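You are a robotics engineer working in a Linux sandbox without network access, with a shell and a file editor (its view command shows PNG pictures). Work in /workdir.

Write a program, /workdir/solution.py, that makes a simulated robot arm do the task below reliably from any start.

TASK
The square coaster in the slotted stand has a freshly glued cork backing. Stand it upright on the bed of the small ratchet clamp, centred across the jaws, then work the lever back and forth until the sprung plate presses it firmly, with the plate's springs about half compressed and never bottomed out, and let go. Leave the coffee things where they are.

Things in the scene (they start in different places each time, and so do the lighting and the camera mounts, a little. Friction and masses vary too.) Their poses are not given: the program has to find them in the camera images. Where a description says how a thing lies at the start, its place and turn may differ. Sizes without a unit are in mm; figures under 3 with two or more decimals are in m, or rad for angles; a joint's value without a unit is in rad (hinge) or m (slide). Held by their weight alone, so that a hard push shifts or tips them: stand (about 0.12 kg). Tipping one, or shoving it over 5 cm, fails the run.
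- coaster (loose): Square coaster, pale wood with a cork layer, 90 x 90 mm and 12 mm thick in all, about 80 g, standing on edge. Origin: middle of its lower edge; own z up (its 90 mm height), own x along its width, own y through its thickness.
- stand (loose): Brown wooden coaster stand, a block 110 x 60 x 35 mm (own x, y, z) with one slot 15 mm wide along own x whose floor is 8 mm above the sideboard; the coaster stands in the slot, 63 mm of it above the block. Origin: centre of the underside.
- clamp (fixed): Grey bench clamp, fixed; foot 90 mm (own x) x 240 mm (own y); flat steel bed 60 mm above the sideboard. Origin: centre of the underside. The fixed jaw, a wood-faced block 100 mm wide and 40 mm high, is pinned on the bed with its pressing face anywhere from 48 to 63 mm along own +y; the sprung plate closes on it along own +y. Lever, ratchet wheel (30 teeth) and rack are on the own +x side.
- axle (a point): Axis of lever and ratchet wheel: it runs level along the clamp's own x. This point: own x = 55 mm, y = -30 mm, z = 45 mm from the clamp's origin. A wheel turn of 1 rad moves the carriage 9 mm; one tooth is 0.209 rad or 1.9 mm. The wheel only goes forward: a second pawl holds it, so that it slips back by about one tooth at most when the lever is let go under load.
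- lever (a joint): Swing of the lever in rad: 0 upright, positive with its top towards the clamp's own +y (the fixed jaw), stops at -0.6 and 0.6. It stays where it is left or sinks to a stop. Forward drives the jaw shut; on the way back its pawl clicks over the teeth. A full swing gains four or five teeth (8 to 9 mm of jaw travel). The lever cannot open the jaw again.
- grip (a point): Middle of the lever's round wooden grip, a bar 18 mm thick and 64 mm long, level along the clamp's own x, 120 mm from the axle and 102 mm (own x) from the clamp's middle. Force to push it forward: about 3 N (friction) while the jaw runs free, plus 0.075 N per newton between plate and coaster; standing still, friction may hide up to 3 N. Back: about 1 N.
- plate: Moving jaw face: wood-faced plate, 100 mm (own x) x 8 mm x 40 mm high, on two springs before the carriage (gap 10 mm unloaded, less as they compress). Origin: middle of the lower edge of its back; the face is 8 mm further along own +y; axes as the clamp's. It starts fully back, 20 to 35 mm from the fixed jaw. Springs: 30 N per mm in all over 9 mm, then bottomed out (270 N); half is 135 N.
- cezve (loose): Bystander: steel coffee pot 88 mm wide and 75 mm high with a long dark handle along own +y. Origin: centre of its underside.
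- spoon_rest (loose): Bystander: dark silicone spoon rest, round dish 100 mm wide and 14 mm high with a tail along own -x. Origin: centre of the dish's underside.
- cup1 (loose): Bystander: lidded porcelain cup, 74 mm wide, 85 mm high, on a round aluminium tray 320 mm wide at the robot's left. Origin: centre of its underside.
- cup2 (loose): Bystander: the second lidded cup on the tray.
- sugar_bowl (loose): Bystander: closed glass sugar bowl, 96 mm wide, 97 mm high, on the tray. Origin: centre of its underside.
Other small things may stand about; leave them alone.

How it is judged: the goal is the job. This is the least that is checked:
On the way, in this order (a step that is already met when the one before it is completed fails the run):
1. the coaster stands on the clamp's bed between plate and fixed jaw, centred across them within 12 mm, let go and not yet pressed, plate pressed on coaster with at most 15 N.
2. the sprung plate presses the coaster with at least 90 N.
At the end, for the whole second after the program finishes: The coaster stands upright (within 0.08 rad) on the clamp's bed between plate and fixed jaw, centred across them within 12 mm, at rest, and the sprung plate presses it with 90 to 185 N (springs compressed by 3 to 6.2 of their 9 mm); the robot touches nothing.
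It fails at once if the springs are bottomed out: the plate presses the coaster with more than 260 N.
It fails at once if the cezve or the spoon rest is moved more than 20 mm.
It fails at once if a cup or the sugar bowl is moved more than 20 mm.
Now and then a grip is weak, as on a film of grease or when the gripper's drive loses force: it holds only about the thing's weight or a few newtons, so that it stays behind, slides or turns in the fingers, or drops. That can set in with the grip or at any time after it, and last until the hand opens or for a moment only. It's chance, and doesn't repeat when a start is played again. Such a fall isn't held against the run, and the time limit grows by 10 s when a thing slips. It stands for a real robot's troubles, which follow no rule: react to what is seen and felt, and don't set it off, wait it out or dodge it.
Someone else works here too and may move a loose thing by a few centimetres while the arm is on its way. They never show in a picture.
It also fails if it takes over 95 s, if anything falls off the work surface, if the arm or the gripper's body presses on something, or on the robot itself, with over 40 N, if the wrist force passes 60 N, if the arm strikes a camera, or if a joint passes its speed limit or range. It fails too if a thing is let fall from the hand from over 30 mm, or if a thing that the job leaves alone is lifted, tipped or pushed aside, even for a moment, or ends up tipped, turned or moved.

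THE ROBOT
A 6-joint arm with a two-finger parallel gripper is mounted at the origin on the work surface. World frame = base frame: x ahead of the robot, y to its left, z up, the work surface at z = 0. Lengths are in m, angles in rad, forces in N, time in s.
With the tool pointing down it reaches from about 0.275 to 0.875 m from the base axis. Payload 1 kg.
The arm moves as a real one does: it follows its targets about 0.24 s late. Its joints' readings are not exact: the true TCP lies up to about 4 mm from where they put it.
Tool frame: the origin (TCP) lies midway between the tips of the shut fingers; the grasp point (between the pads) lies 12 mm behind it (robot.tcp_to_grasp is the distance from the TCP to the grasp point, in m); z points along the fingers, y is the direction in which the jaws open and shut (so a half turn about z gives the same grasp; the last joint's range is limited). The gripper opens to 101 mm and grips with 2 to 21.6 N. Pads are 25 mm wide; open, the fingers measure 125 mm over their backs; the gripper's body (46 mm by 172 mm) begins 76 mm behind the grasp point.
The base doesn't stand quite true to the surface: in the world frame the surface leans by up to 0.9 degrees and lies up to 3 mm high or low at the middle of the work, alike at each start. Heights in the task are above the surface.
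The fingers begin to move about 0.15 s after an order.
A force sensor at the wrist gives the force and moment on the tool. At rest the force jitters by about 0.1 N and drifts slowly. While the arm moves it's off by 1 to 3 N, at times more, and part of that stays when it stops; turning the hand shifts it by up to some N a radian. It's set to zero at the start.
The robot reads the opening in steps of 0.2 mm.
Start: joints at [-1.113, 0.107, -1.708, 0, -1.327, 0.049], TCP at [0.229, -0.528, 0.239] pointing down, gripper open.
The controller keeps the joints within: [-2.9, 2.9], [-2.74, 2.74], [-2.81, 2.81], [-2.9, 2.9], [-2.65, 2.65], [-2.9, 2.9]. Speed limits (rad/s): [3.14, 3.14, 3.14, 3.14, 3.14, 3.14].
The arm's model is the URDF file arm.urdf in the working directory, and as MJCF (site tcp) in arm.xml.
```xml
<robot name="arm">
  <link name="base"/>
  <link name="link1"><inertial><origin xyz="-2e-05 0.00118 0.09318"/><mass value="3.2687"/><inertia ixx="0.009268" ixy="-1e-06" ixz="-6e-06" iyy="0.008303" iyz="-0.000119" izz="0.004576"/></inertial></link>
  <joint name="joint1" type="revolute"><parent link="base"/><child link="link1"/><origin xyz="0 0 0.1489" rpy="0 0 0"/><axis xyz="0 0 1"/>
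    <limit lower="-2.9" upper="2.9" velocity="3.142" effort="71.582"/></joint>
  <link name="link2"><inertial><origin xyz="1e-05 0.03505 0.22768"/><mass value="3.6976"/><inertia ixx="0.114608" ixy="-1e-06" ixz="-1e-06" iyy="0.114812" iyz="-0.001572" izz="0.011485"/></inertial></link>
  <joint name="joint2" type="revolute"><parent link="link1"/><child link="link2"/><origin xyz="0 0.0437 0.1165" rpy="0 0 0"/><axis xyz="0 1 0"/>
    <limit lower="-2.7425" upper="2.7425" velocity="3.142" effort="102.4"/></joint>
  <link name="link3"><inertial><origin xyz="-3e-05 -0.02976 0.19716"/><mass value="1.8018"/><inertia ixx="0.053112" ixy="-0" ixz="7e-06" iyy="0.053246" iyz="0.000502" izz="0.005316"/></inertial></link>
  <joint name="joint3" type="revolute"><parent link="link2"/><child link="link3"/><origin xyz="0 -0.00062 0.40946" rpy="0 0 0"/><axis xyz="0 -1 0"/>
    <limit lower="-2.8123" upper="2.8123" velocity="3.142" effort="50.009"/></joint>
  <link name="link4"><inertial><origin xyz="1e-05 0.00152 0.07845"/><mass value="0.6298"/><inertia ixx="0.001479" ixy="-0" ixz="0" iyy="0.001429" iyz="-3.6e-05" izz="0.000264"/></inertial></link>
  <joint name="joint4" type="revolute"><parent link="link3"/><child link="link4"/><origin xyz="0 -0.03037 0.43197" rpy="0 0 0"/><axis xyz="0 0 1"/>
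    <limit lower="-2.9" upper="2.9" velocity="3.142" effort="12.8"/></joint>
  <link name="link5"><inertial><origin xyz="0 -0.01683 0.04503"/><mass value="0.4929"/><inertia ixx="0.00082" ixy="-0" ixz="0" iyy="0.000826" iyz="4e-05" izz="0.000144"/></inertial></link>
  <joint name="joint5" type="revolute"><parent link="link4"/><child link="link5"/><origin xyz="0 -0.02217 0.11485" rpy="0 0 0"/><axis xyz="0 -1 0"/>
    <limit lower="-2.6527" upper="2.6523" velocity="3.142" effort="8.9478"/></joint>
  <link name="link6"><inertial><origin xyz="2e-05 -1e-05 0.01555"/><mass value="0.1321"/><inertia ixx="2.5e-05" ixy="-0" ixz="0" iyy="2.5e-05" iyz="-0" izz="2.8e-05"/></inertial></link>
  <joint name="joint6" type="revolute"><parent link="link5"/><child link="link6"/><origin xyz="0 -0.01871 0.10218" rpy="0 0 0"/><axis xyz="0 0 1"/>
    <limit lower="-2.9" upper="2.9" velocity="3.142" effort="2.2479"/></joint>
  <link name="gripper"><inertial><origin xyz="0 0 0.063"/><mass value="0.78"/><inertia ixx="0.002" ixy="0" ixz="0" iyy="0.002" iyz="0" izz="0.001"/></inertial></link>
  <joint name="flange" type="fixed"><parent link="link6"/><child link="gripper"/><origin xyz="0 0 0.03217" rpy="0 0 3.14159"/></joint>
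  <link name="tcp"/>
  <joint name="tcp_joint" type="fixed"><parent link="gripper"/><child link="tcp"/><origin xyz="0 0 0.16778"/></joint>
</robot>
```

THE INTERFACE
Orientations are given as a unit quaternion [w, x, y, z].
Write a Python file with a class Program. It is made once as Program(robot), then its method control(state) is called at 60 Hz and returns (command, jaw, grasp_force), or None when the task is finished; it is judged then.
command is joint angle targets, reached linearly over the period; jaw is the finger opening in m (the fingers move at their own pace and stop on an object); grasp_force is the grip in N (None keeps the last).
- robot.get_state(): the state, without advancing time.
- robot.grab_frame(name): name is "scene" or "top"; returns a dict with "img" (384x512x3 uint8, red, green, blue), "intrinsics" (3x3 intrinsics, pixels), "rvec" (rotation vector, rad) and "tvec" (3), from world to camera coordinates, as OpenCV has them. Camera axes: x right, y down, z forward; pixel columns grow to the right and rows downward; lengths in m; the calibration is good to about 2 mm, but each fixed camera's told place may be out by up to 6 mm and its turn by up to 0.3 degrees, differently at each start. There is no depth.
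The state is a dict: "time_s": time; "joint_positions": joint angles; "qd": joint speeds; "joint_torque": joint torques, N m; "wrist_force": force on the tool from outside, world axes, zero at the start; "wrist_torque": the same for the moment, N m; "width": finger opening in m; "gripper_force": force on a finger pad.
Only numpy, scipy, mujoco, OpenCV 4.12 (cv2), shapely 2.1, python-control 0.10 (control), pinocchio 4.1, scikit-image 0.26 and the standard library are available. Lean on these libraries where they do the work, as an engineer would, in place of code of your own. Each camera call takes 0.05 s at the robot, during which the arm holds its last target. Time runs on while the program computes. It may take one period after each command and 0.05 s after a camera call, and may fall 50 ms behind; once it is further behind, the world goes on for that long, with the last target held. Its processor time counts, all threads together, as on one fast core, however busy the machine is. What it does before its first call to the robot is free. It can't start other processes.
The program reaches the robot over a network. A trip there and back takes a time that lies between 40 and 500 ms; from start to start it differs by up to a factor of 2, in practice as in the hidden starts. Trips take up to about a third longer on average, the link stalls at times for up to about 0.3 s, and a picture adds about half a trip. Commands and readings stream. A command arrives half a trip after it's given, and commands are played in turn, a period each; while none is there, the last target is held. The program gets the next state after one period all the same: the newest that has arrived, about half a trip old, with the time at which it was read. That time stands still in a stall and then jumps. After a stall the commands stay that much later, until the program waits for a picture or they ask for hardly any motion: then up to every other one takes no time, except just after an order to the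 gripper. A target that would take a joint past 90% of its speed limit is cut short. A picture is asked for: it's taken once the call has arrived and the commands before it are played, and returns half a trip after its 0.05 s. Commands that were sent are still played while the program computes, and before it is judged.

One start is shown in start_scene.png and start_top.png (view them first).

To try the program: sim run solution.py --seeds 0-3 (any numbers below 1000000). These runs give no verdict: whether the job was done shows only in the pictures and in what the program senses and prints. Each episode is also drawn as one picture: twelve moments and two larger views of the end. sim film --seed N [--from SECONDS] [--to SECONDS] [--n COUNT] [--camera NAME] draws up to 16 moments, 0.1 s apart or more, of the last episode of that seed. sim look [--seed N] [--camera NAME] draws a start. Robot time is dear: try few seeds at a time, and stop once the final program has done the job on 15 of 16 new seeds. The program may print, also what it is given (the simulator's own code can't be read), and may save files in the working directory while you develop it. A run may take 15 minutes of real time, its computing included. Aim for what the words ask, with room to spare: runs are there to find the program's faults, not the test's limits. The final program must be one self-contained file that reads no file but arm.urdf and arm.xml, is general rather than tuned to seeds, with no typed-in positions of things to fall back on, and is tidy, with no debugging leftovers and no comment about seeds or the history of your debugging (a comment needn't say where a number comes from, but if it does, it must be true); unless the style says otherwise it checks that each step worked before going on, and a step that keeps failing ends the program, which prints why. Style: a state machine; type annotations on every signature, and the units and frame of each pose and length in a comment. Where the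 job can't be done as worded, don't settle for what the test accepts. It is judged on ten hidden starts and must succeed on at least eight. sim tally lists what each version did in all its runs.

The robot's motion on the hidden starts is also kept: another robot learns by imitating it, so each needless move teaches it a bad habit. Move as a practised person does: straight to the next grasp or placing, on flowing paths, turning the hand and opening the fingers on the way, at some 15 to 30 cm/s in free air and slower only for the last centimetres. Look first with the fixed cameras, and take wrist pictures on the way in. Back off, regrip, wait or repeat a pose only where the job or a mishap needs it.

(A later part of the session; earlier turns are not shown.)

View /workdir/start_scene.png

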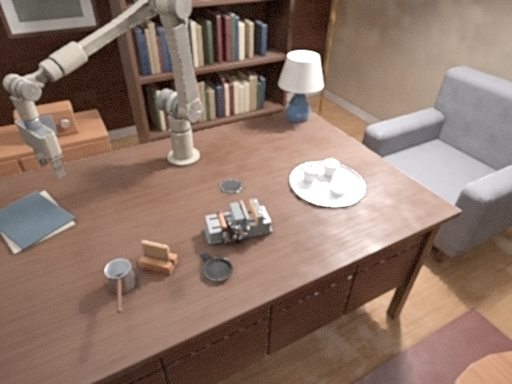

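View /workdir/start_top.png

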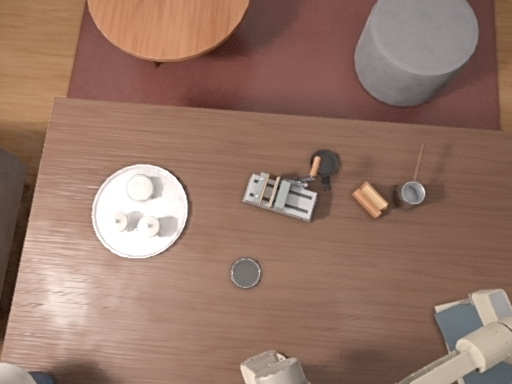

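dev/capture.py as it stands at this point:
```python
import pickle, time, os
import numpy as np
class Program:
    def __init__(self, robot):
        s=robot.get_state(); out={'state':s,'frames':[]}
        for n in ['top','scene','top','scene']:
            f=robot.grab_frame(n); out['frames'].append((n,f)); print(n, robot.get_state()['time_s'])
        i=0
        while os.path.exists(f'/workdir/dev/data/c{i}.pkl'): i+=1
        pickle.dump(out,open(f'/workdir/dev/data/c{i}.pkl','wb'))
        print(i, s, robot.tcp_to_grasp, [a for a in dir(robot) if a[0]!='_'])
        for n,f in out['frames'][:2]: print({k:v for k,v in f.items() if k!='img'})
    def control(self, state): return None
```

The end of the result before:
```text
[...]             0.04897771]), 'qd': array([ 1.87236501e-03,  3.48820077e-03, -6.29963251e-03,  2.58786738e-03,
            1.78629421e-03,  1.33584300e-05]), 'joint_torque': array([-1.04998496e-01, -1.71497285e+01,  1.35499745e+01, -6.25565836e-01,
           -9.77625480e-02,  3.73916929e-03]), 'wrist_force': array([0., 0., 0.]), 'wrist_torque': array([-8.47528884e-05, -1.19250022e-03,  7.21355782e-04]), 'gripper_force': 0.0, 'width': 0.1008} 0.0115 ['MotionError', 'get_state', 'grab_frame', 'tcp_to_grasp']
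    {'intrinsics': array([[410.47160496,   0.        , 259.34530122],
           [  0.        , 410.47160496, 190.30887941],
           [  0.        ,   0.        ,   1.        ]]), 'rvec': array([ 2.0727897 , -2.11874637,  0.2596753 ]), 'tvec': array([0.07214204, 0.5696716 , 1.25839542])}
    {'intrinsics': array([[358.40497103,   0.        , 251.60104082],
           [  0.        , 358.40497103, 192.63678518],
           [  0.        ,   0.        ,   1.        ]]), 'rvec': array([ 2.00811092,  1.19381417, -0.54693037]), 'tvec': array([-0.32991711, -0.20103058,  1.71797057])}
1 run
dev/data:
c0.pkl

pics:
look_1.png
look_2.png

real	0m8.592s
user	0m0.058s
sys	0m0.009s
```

```bash
cd /workdir; sed -i '/for n,f in out/d; s/print(i, s, robot.*/print(i, s["joint_positions"])/; s/; print(n, robot.get_state()\[.time_s.\])/; out.setdefault("t",[]).append(robot.get_state()["time_s"])/' dev/capture.py; for s in $(seq 1 19); do sim run dev/capture.py --seeds $s-$s | grep -v -e peaks -e printed -e "1 run" | tr '\n' ' '; echo; done
cat > dev/sheet.py <<'E'
import pickle,cv2,numpy as np
for name,k in (('top',0),('scene',1)):
    ims=[]
    for i in range(20):
        d=pickle.load(open(f'dev/data/c{i}.pkl','rb'));f=d['frames'][k][1]
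        im=f['img'][...,::-1]
        im=im[100:320,150:470] if k==0 else im[130:350,40:360]
        ims.append(im)
        R=cv2.Rodrigues(f['rvec'])[0]
        print(name,i,(-R.T@f['tvec']).round(3),f['intrinsics'][0,0].round(1),d.get('t'))
    S=np.vstack([np.hstack(ims[j*4:j*4+4]) for j in range(5)])
    cv2.imwrite(f'/tmp/sheet_{name}.png',cv2.resize(S,None,fx=1.5,fy=1.5,interpolation=cv2.INTER_CUBIC))
E
python dev/sheet.py
```

View /tmp/sheet_top.png

View /tmp/sheet_scene.png

```text
seed 1: ran (1.96 s)     1 [-1.11299237  0.10650536 -1.72184807  0.00267513 -1.32715568  0.04901062] 
seed 2: ran (2.0 s)     2 [-1.11297562  0.10650579 -1.72184007  0.00268635 -1.32716921  0.0490206 ] 
seed 3: ran (1.98 s)     3 [-1.11298769  0.10650355 -1.72185249  0.00268494 -1.32713893  0.04900406] 
seed 4: ran (1.94 s)     4 [-1.11298943  0.10650588 -1.72184358  0.00269491 -1.32715308  0.04900321] 
seed 5: ran (1.87 s)     5 [-1.11298675  0.10649269 -1.72184681  0.00266596 -1.32715072  0.04898758] 
seed 6: ran (1.87 s)     6 [-1.11300592  0.10649065 -1.72184726  0.0026796  -1.32717335  0.04901845] 
seed 7: ran (1.85 s)     7 [-1.11300137  0.10650631 -1.72184991  0.00266119 -1.32715298  0.04899161] 
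seed 8: ran (1.86 s)     8 [-1.11299158  0.10649775 -1.72186944  0.00269335 -1.32714446  0.04902234] 
seed 9: ran (1.78 s)     9 [-1.11297661  0.10648782 -1.72182747  0.00270855 -1.32717272  0.04901231] 
seed 10: ran (1.87 s)     10 [-1.11299253  0.10651831 -1.72184698  0.00269393 -1.32714952  0.04899375] 
seed 11: ran (1.85 s)     11 [-1.11297733  0.10650114 -1.72186449  0.00265347 -1.32714921  0.04902104] 
seed 12: ran (1.88 s)     12 [-1.1129817   0.1065062  -1.72185369  0.00267901 -1.32714809  0.04900708] 
seed 13: ran (1.87 s)     13 [-1.11298744  0.10649809 -1.72184004  0.0026928  -1.32715519  0.048998  ] 
seed 14: ran (2.02 s)     14 [-1.11300662  0.1065086  -1.72187632  0.00268381 -1.32711982  0.04900703] 
seed 15: ran (2.02 s)     15 [-1.11300667  0.106501   -1.72185647  0.00269026 -1.32715923  0.04900796] 
seed 16: ran (1.92 s, 0.07 s of it while the program computed)     16 [-1.11298673  0.10651395 -1.72184044  0.00266987 -1.32715105  0.04901474] 
seed 17: ran (1.89 s)     17 [-1.11299607  0.1065019  -1.72185137  0.00270105 -1.32715591  0.04903025] 
seed 18: ran (1.98 s)     18 [-1.11298039  0.10649599 -1.72185649  0.0026649  -1.32716949  0.0490081 ] 
seed 19: ran (1.92 s, 0.05 s of it while the program computed)     19 [-1.11300828  0.10649608 -1.72185265  0.00268671 -1.32715563  0.04899777] 
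top 0 [0.254 0.071 1.358] 410.5 None
top 1 [0.237 0.081 1.379] 410.5 [0.125, 0.2917, 0.4667, 0.625]
top 2 [0.248 0.098 1.384] 410.5 [0.1333, 0.3083, 0.4833, 0.6583]
top 3 [0.261 0.081 1.385] 410.5 [0.125, 0.3, 0.475, 0.6417]
top 4 [0.238 0.068 1.382] 410.5 [0.125, 0.2917, 0.45, 0.6083]
top 5 [0.247 0.093 1.37 ] 410.5 [0.1083, 0.2583, 0.4, 0.5417]
top 6 [0.274 0.067 1.373] 410.5 [0.1167, 0.2583, 0.3917, 0.5417]
top 7 [0.234 0.072 1.363] 410.5 [0.1083, 0.25, 0.3917, 0.525]
top 8 [0.269 0.09  1.375] 410.5 [0.1167, 0.2583, 0.3833, 0.5333]
top 9 [0.247 0.081 1.383] 410.5 [0.0917, 0.2167, 0.3333, 0.4583]
top 10 [0.273 0.072 1.389] 410.5 [0.1167, 0.2583, 0.4, 0.5417]
top 11 [0.244 0.073 1.389] 410.5 [0.1083, 0.25, 0.3917, 0.525]
top 12 [0.256 0.088 1.372] 410.5 [0.1083, 0.2667, 0.4, 0.55]
top 13 [0.271 0.078 1.386] 410.5 [0.1167, 0.2583, 0.4, 0.5417]
top 14 [0.268 0.081 1.376] 410.5 [0.1417, 0.325, 0.4917, 0.6833]
top 15 [0.244 0.085 1.384] 410.5 [0.1417, 0.325, 0.5, 0.675]
top 16 [0.248 0.059 1.381] 410.5 [0.1167, 0.2583, 0.3917, 0.5333]
top 17 [0.275 0.093 1.369] 410.5 [0.1083, 0.2667, 0.4, 0.5583]
top 18 [0.257 0.064 1.382] 410.5 [0.1333, 0.3, 0.4833, 0.65]
top 19 [0.27  0.073 1.378] 410.5 [0.1167, 0.25, 0.3917, 0.5417]
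scene 0 [ 1.42  -0.406  0.959] 358.4 None
scene 1 [ 1.423 -0.427  0.921] 358.4 [0.125, 0.2917, 0.4667, 0.625]
scene 2 [ 1.439 -0.4    0.945] 358.4 [0.1333, 0.3083, 0.4833, 0.6583]
scene 3 [ 1.438 -0.415  0.947] 358.4 [0.125, 0.3, 0.475, 0.6417]
scene 4 [ 1.436 -0.39   0.946] 358.4 [0.125, 0.2917, 0.45, 0.6083]
scene 5 [ 1.426 -0.418  0.945] 358.4 [0.1083, 0.2583, 0.4, 0.5417]
scene 6 [ 1.422 -0.412  0.952] 358.4 [0.1167, 0.2583, 0.3917, 0.5417]
scene 7 [ 1.415 -0.423  0.92 ] 358.4 [0.1083, 0.25, 0.3917, 0.525]
scene 8 [ 1.454 -0.407  0.92 ] 358.4 [0.1167, 0.2583, 0.3833, 0.5333]
scene 9 [ 1.428 -0.399  0.932] 358.4 [0.0917, 0.2167, 0.3333, 0.4583]
scene 10 [ 1.423 -0.401  0.943] 358.4 [0.1167, 0.2583, 0.4, 0.5417]
scene 11 [ 1.415 -0.389  0.944] 358.4 [0.1083, 0.25, 0.3917, 0.525]
scene 12 [ 1.426 -0.4    0.955] 358.4 [0.1083, 0.2667, 0.4, 0.55]
scene 13 [ 1.444 -0.405  0.949] 358.4 [0.1167, 0.2583, 0.4, 0.5417]
scene 14 [ 1.439 -0.416  0.939] 358.4 [0.1417, 0.325, 0.4917, 0.6833]
scene 15 [ 1.422 -0.431  0.931] 358.4 [0.1417, 0.325, 0.5, 0.675]
scene 16 [ 1.444 -0.409  0.932] 358.4 [0.1167, 0.2583, 0.3917, 0.5333]
scene 17 [ 1.433 -0.421  0.945] 358.4 [0.1083, 0.2667, 0.4, 0.5583]
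scene 18 [ 1.433 -0.402  0.925] 358.4 [0.1333, 0.3, 0.4833, 0.65]
scene 19 [ 1.449 -0.412  0.935] 358.4 [0.1167, 0.25, 0.3917, 0.5417]
```

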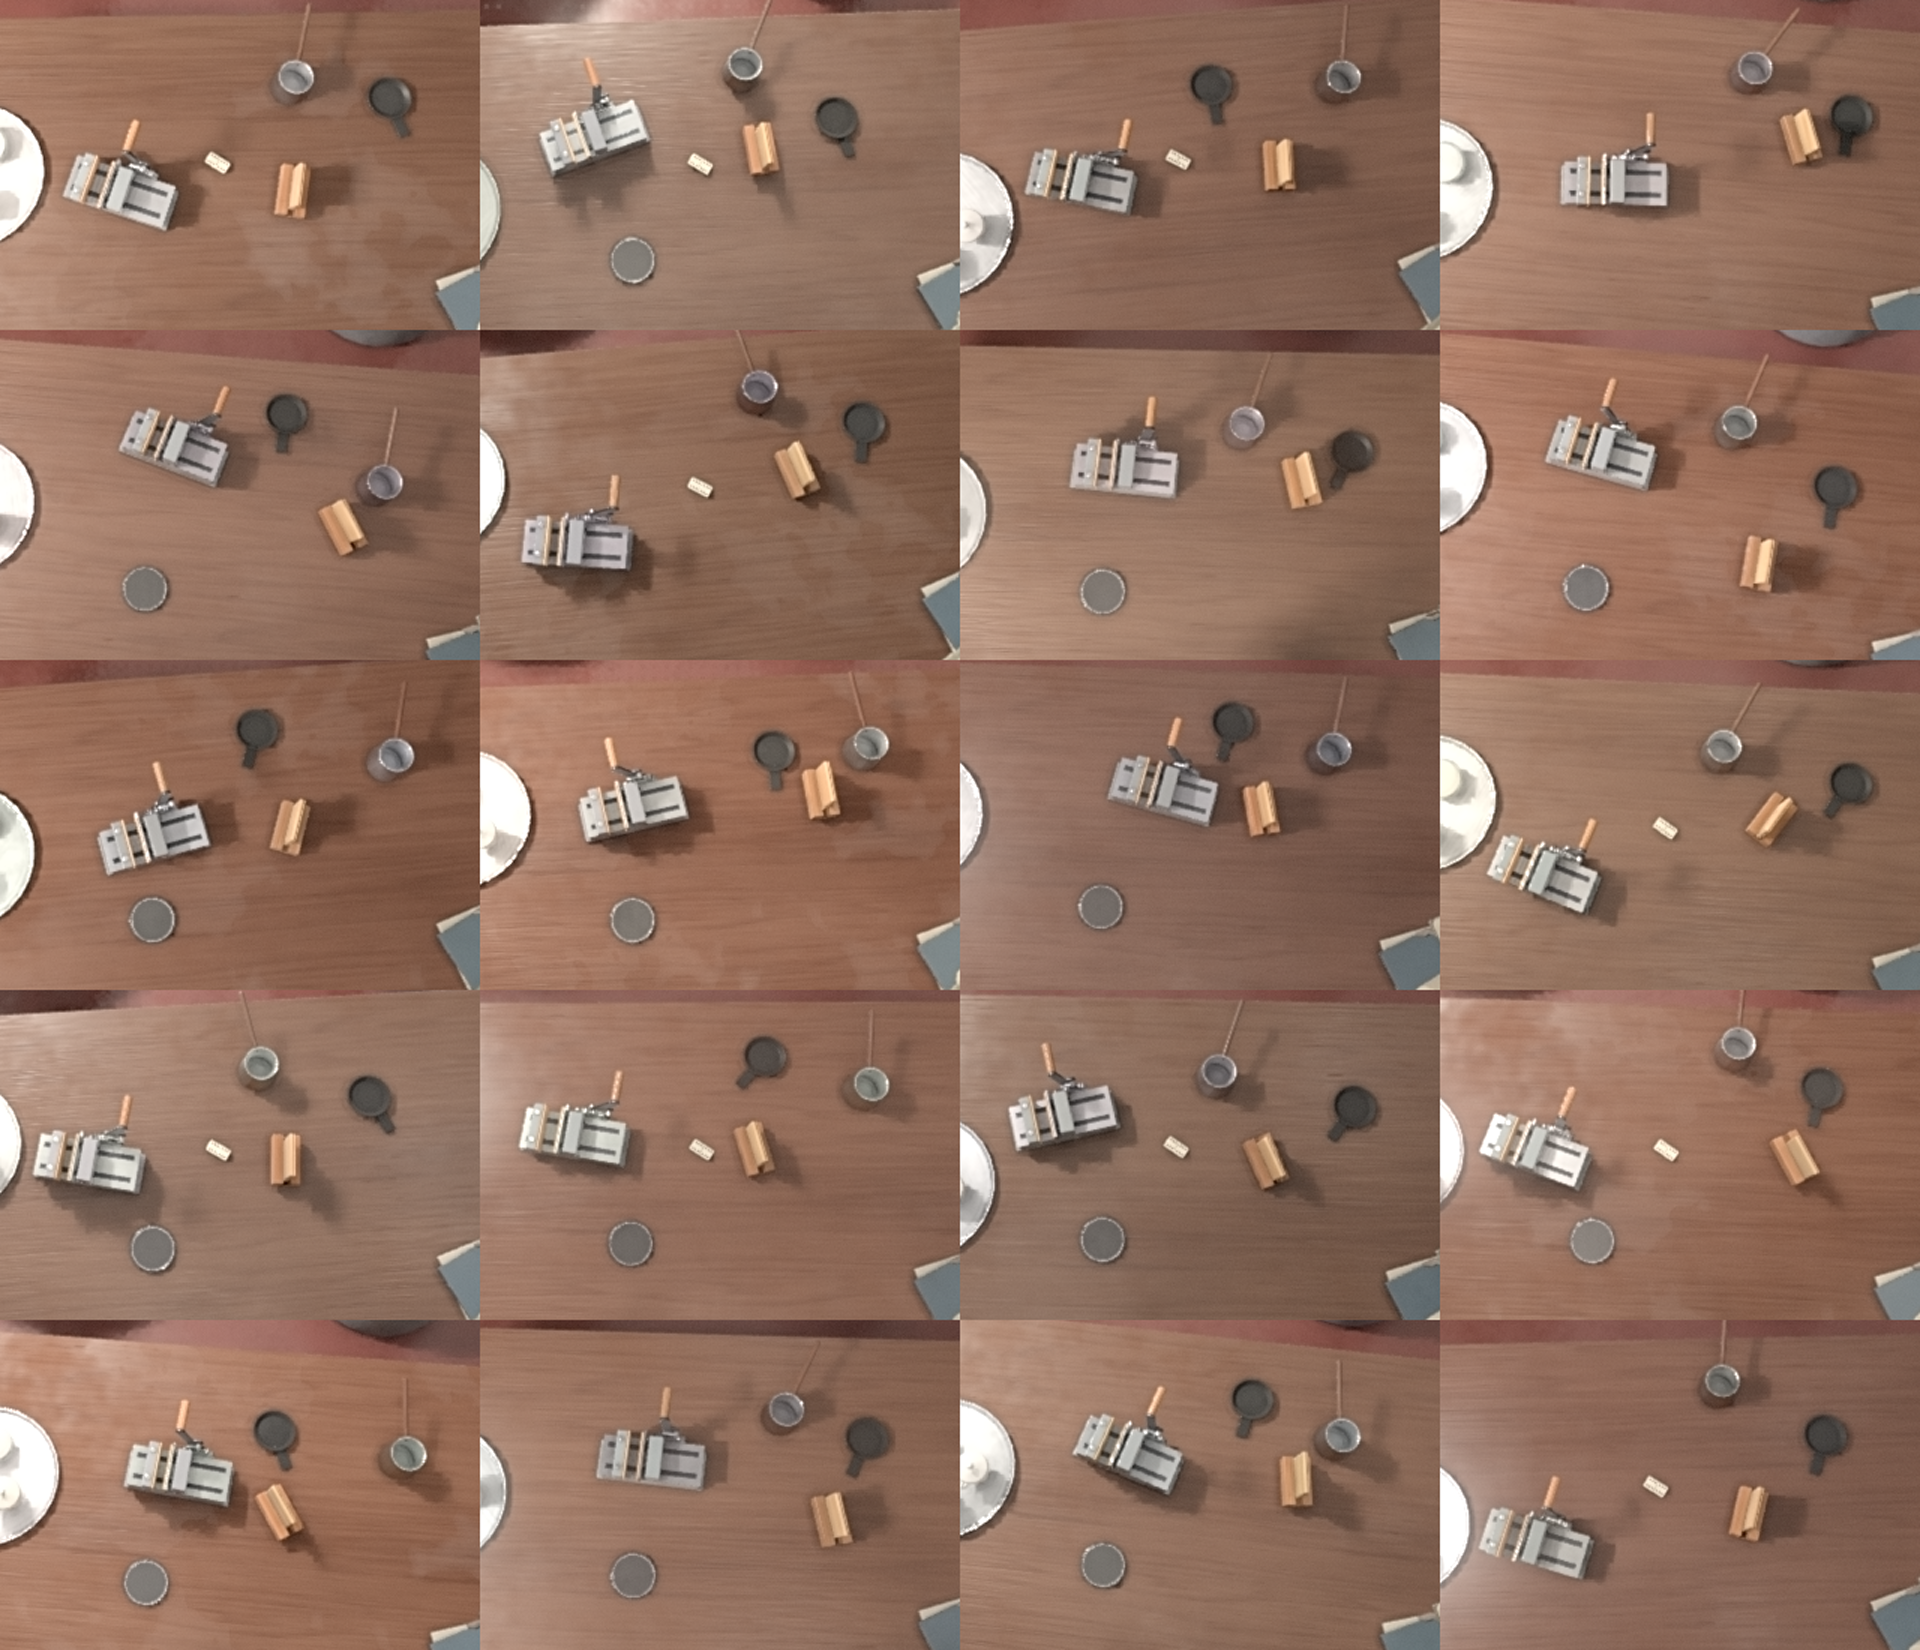

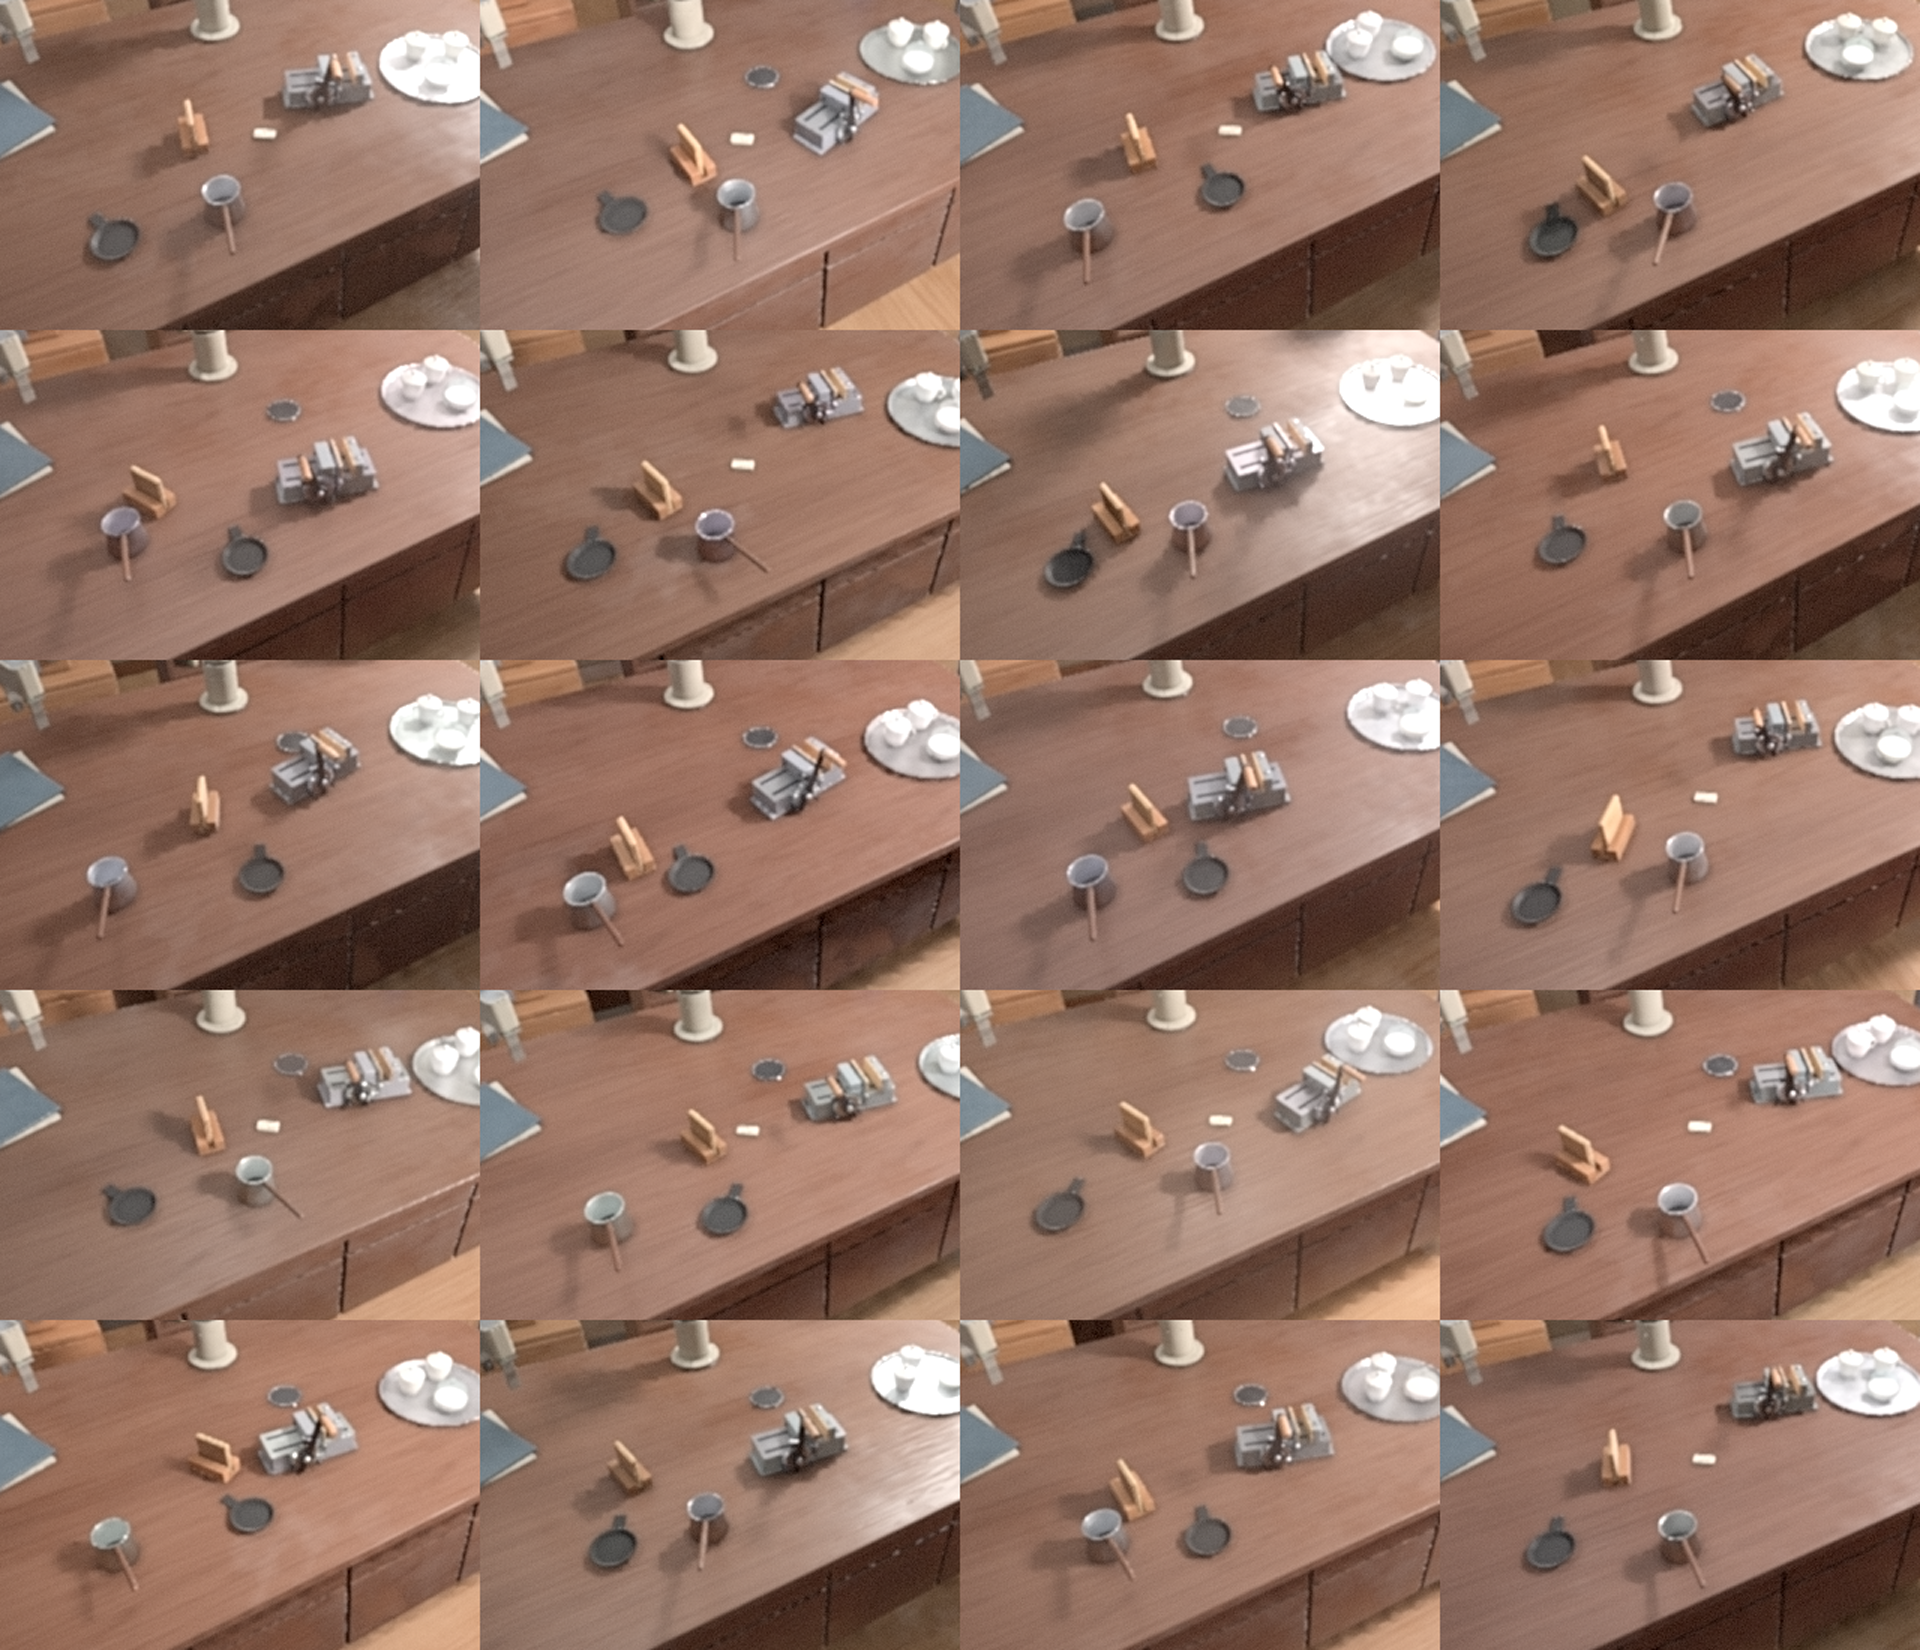

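```bash
cd /workdir; cat > dev/common.py <<'E'
import pickle,cv2,numpy as np
def load(i):
    d=pickle.load(open(f'/workdir/dev/data/c{i}.pkl','rb'))
    return [f for n,f in d['frames']]
def P(f):
    return f['intrinsics']@np.c_[cv2.Rodrigues(f['rvec'])[0],f['tvec']]
def rect(f,img,o,u,v,size):
    H=P(f)@np.array([[*u,0],[*v,0],[*o,1]]).T
    return cv2.warpPerspective(img,H,size,flags=cv2.INTER_CUBIC|cv2.WARP_INVERSE_MAP)
E
cat > dev/coarse.py <<'E'
from common import *
ims=[];out=[]
for i in range(20):
    f=load(i)[0]
    s=.004
    r=rect(f,f['img'],(0.2,-0.6,0.05),(s,0,0),(0,s,0),(180,300))
    lab=cv2.cvtColor(r.astype(np.float32)/255,cv2.COLOR_RGB2Lab)
    ch=np.hypot(lab[...,1],lab[...,2])
    if i<10: ims.append(np.vstack([r[...,::-1]]+[cv2.cvtColor(np.clip(x,0,255).astype(np.uint8),8) for x in (ch*6,lab[...,2]*6,(lab[...,2]-lab[...,1])*6+60)]))
    g=np.clip((11-ch)/5,0,1)
    best=(-1e9,)
    for a in np.arange(-.6,.6,.02):
        y,x=(np.mgrid[-42:43,-42:43]*s)
        u=abs(x*np.cos(a)+y*np.sin(a));v=abs(-x*np.sin(a)+y*np.cos(a))
        d=np.maximum(u-.045,v-.12)
        T=(np.clip(-d/.003,-1,1)*(d<.025)).astype(np.float32)
        c=cv2.filter2D(g,-1,T);_,m,_,l=cv2.minMaxLoc(c)
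        best=max(best,(m,.2+l[0]*s,-.6+l[1]*s,a))
    print(i,np.round(best,3));out.append(best[1:])
np.save('/tmp/coarse.npy',out)
cv2.imwrite('/tmp/a.png',np.hstack(ims))
E
python dev/coarse.py
```

View /tmp/a.png

```text
0 [ 9.02074e+02  4.56000e-01  1.52000e-01 -3.60000e-01]
1 [ 8.68071e+02  2.00000e-01 -6.00000e-01  2.00000e-02]
2 [ 8.87662e+02  4.84000e-01  1.60000e-01 -3.00000e-01]
3 [9.21469e+02 4.52000e-01 5.60000e-02 6.00000e-02]
4 [ 8.45897e+02  6.16000e-01  5.60000e-02 -3.00000e-01]
5 [ 9.04359e+02  4.04000e-01  2.20000e-01 -1.60000e-01]
6 [ 8.6148e+02  5.6800e-01  5.6000e-02 -1.0000e-01]
7 [ 8.58573e+02  5.96000e-01  9.20000e-02 -1.80000e-01]
8 [9.55706e+02 4.84000e-01 8.40000e-02 2.00000e-01]
9 [8.82209e+02 5.60000e-01 9.20000e-02 1.80000e-01]
10 [ 8.93738e+02  5.64000e-01 -3.20000e-02 -2.60000e-01]
11 [ 8.68622e+02  3.88000e-01  2.00000e-01 -3.40000e-01]
12 [ 8.30273e+02  4.96000e-01  2.28000e-01 -2.60000e-01]
13 [ 8.8717e+02  5.4400e-01  2.2800e-01 -1.8000e-01]
14 [8.82356e+02 5.64000e-01 1.96000e-01 2.40000e-01]
15 [ 9.14192e+02  4.96000e-01  2.36000e-01 -3.40000e-01]
16 [ 9.11281e+02  5.44000e-01  4.00000e-02 -1.20000e-01]
17 [ 9.238e+02  5.480e-01  7.200e-02 -1.000e-01]
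18 [ 9.41272e+02  5.56000e-01  7.20000e-02 -3.20000e-01]
19 [ 8.86658e+02  3.96000e-01  2.08000e-01 -3.00000e-01]
```

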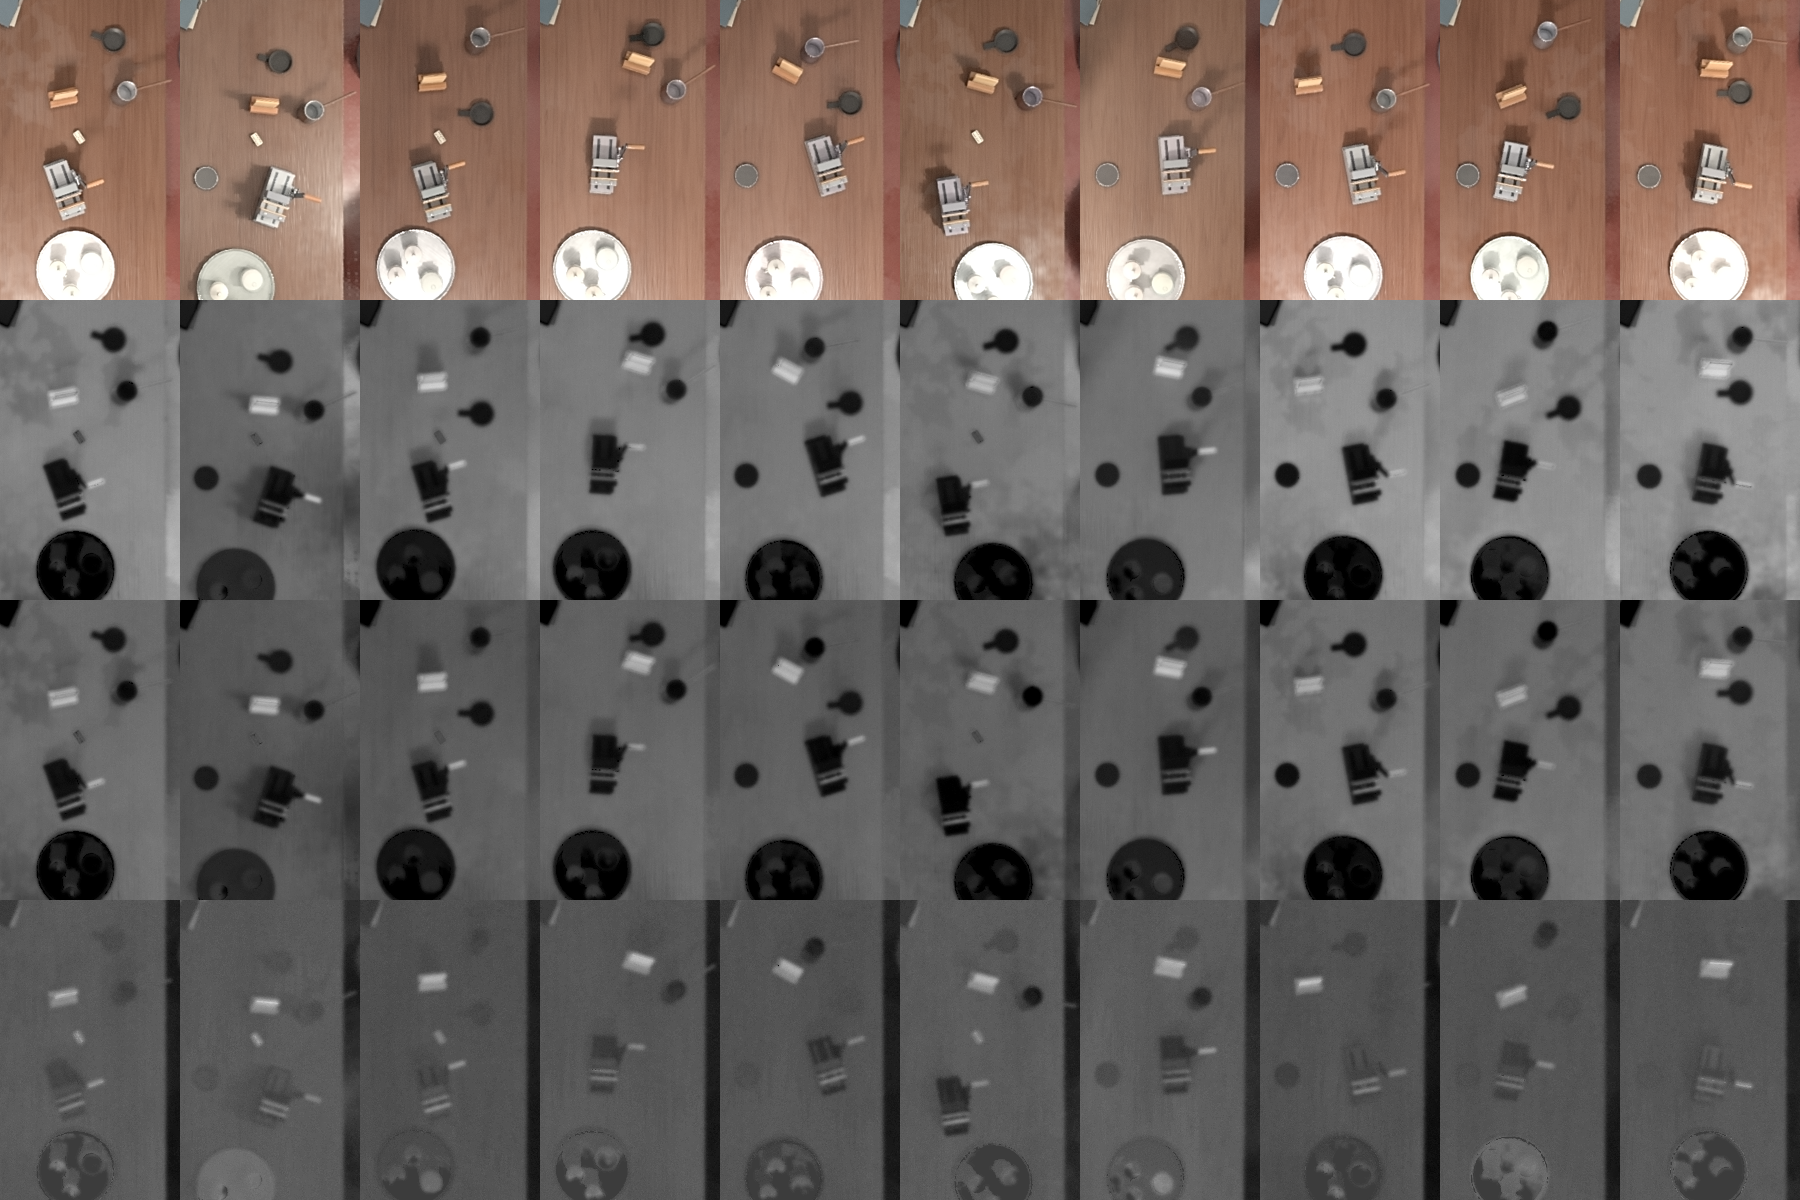

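```bash
cd /workdir; cat > dev/avg.py <<'E'
from common import *
C=np.load('/tmp/coarse.npy')
s=.0005
def view(i,z,k=0):
    F=load(i);f=F[k];img=(F[k]['img'].astype(np.float32)+F[k+2]['img'])/2
    x,y,a=C[i];ex=np.array([np.cos(a),np.sin(a),0]);ey=np.array([-np.sin(a),np.cos(a),0])
    o=np.array([x,y,z])-.08*ex-.15*ey
    return rect(f,img,o,ey*s,ex*s,(600,480))
ims=[np.clip(view(i,.06)[...,::-1],0,255).astype(np.uint8).copy() for i in (0,3,5,6,8,9,10,16,17)]
for im in ims:
    for y in range(-140,150,20): cv2.line(im,(300+2*y,0),(300+2*y,10 if y else 25),(0,255,0))
    for x in range(-60,150,20): cv2.line(im,(0,160+2*x),(10 if x else 25,160+2*x),(0,255,0))
cv2.imwrite('/tmp/a.png',np.vstack([np.hstack(ims[j*3:j*3+3]) for j in range(3)]))
ims=[]
for i in (0,3,5,6,8,9,10,16,17):
    F=load(i);f=F[1];img=((F[1]['img'].astype(np.float32)+F[3]['img'])/2).astype(np.uint8)
    p=P(f)@[*C[i][:2],.07,1];u,v=(p[:2]/p[2]).astype(int)
    ims.append(cv2.resize(img[v-30:v+30,u-40:u+40,::-1],None,fx=8,fy=8,interpolation=cv2.INTER_CUBIC))
cv2.imwrite('/tmp/b.png',np.vstack([np.hstack(ims[j*3:j*3+3]) for j in range(3)]))
E
python dev/avg.py
```

View /tmp/a.png

View /tmp/b.png

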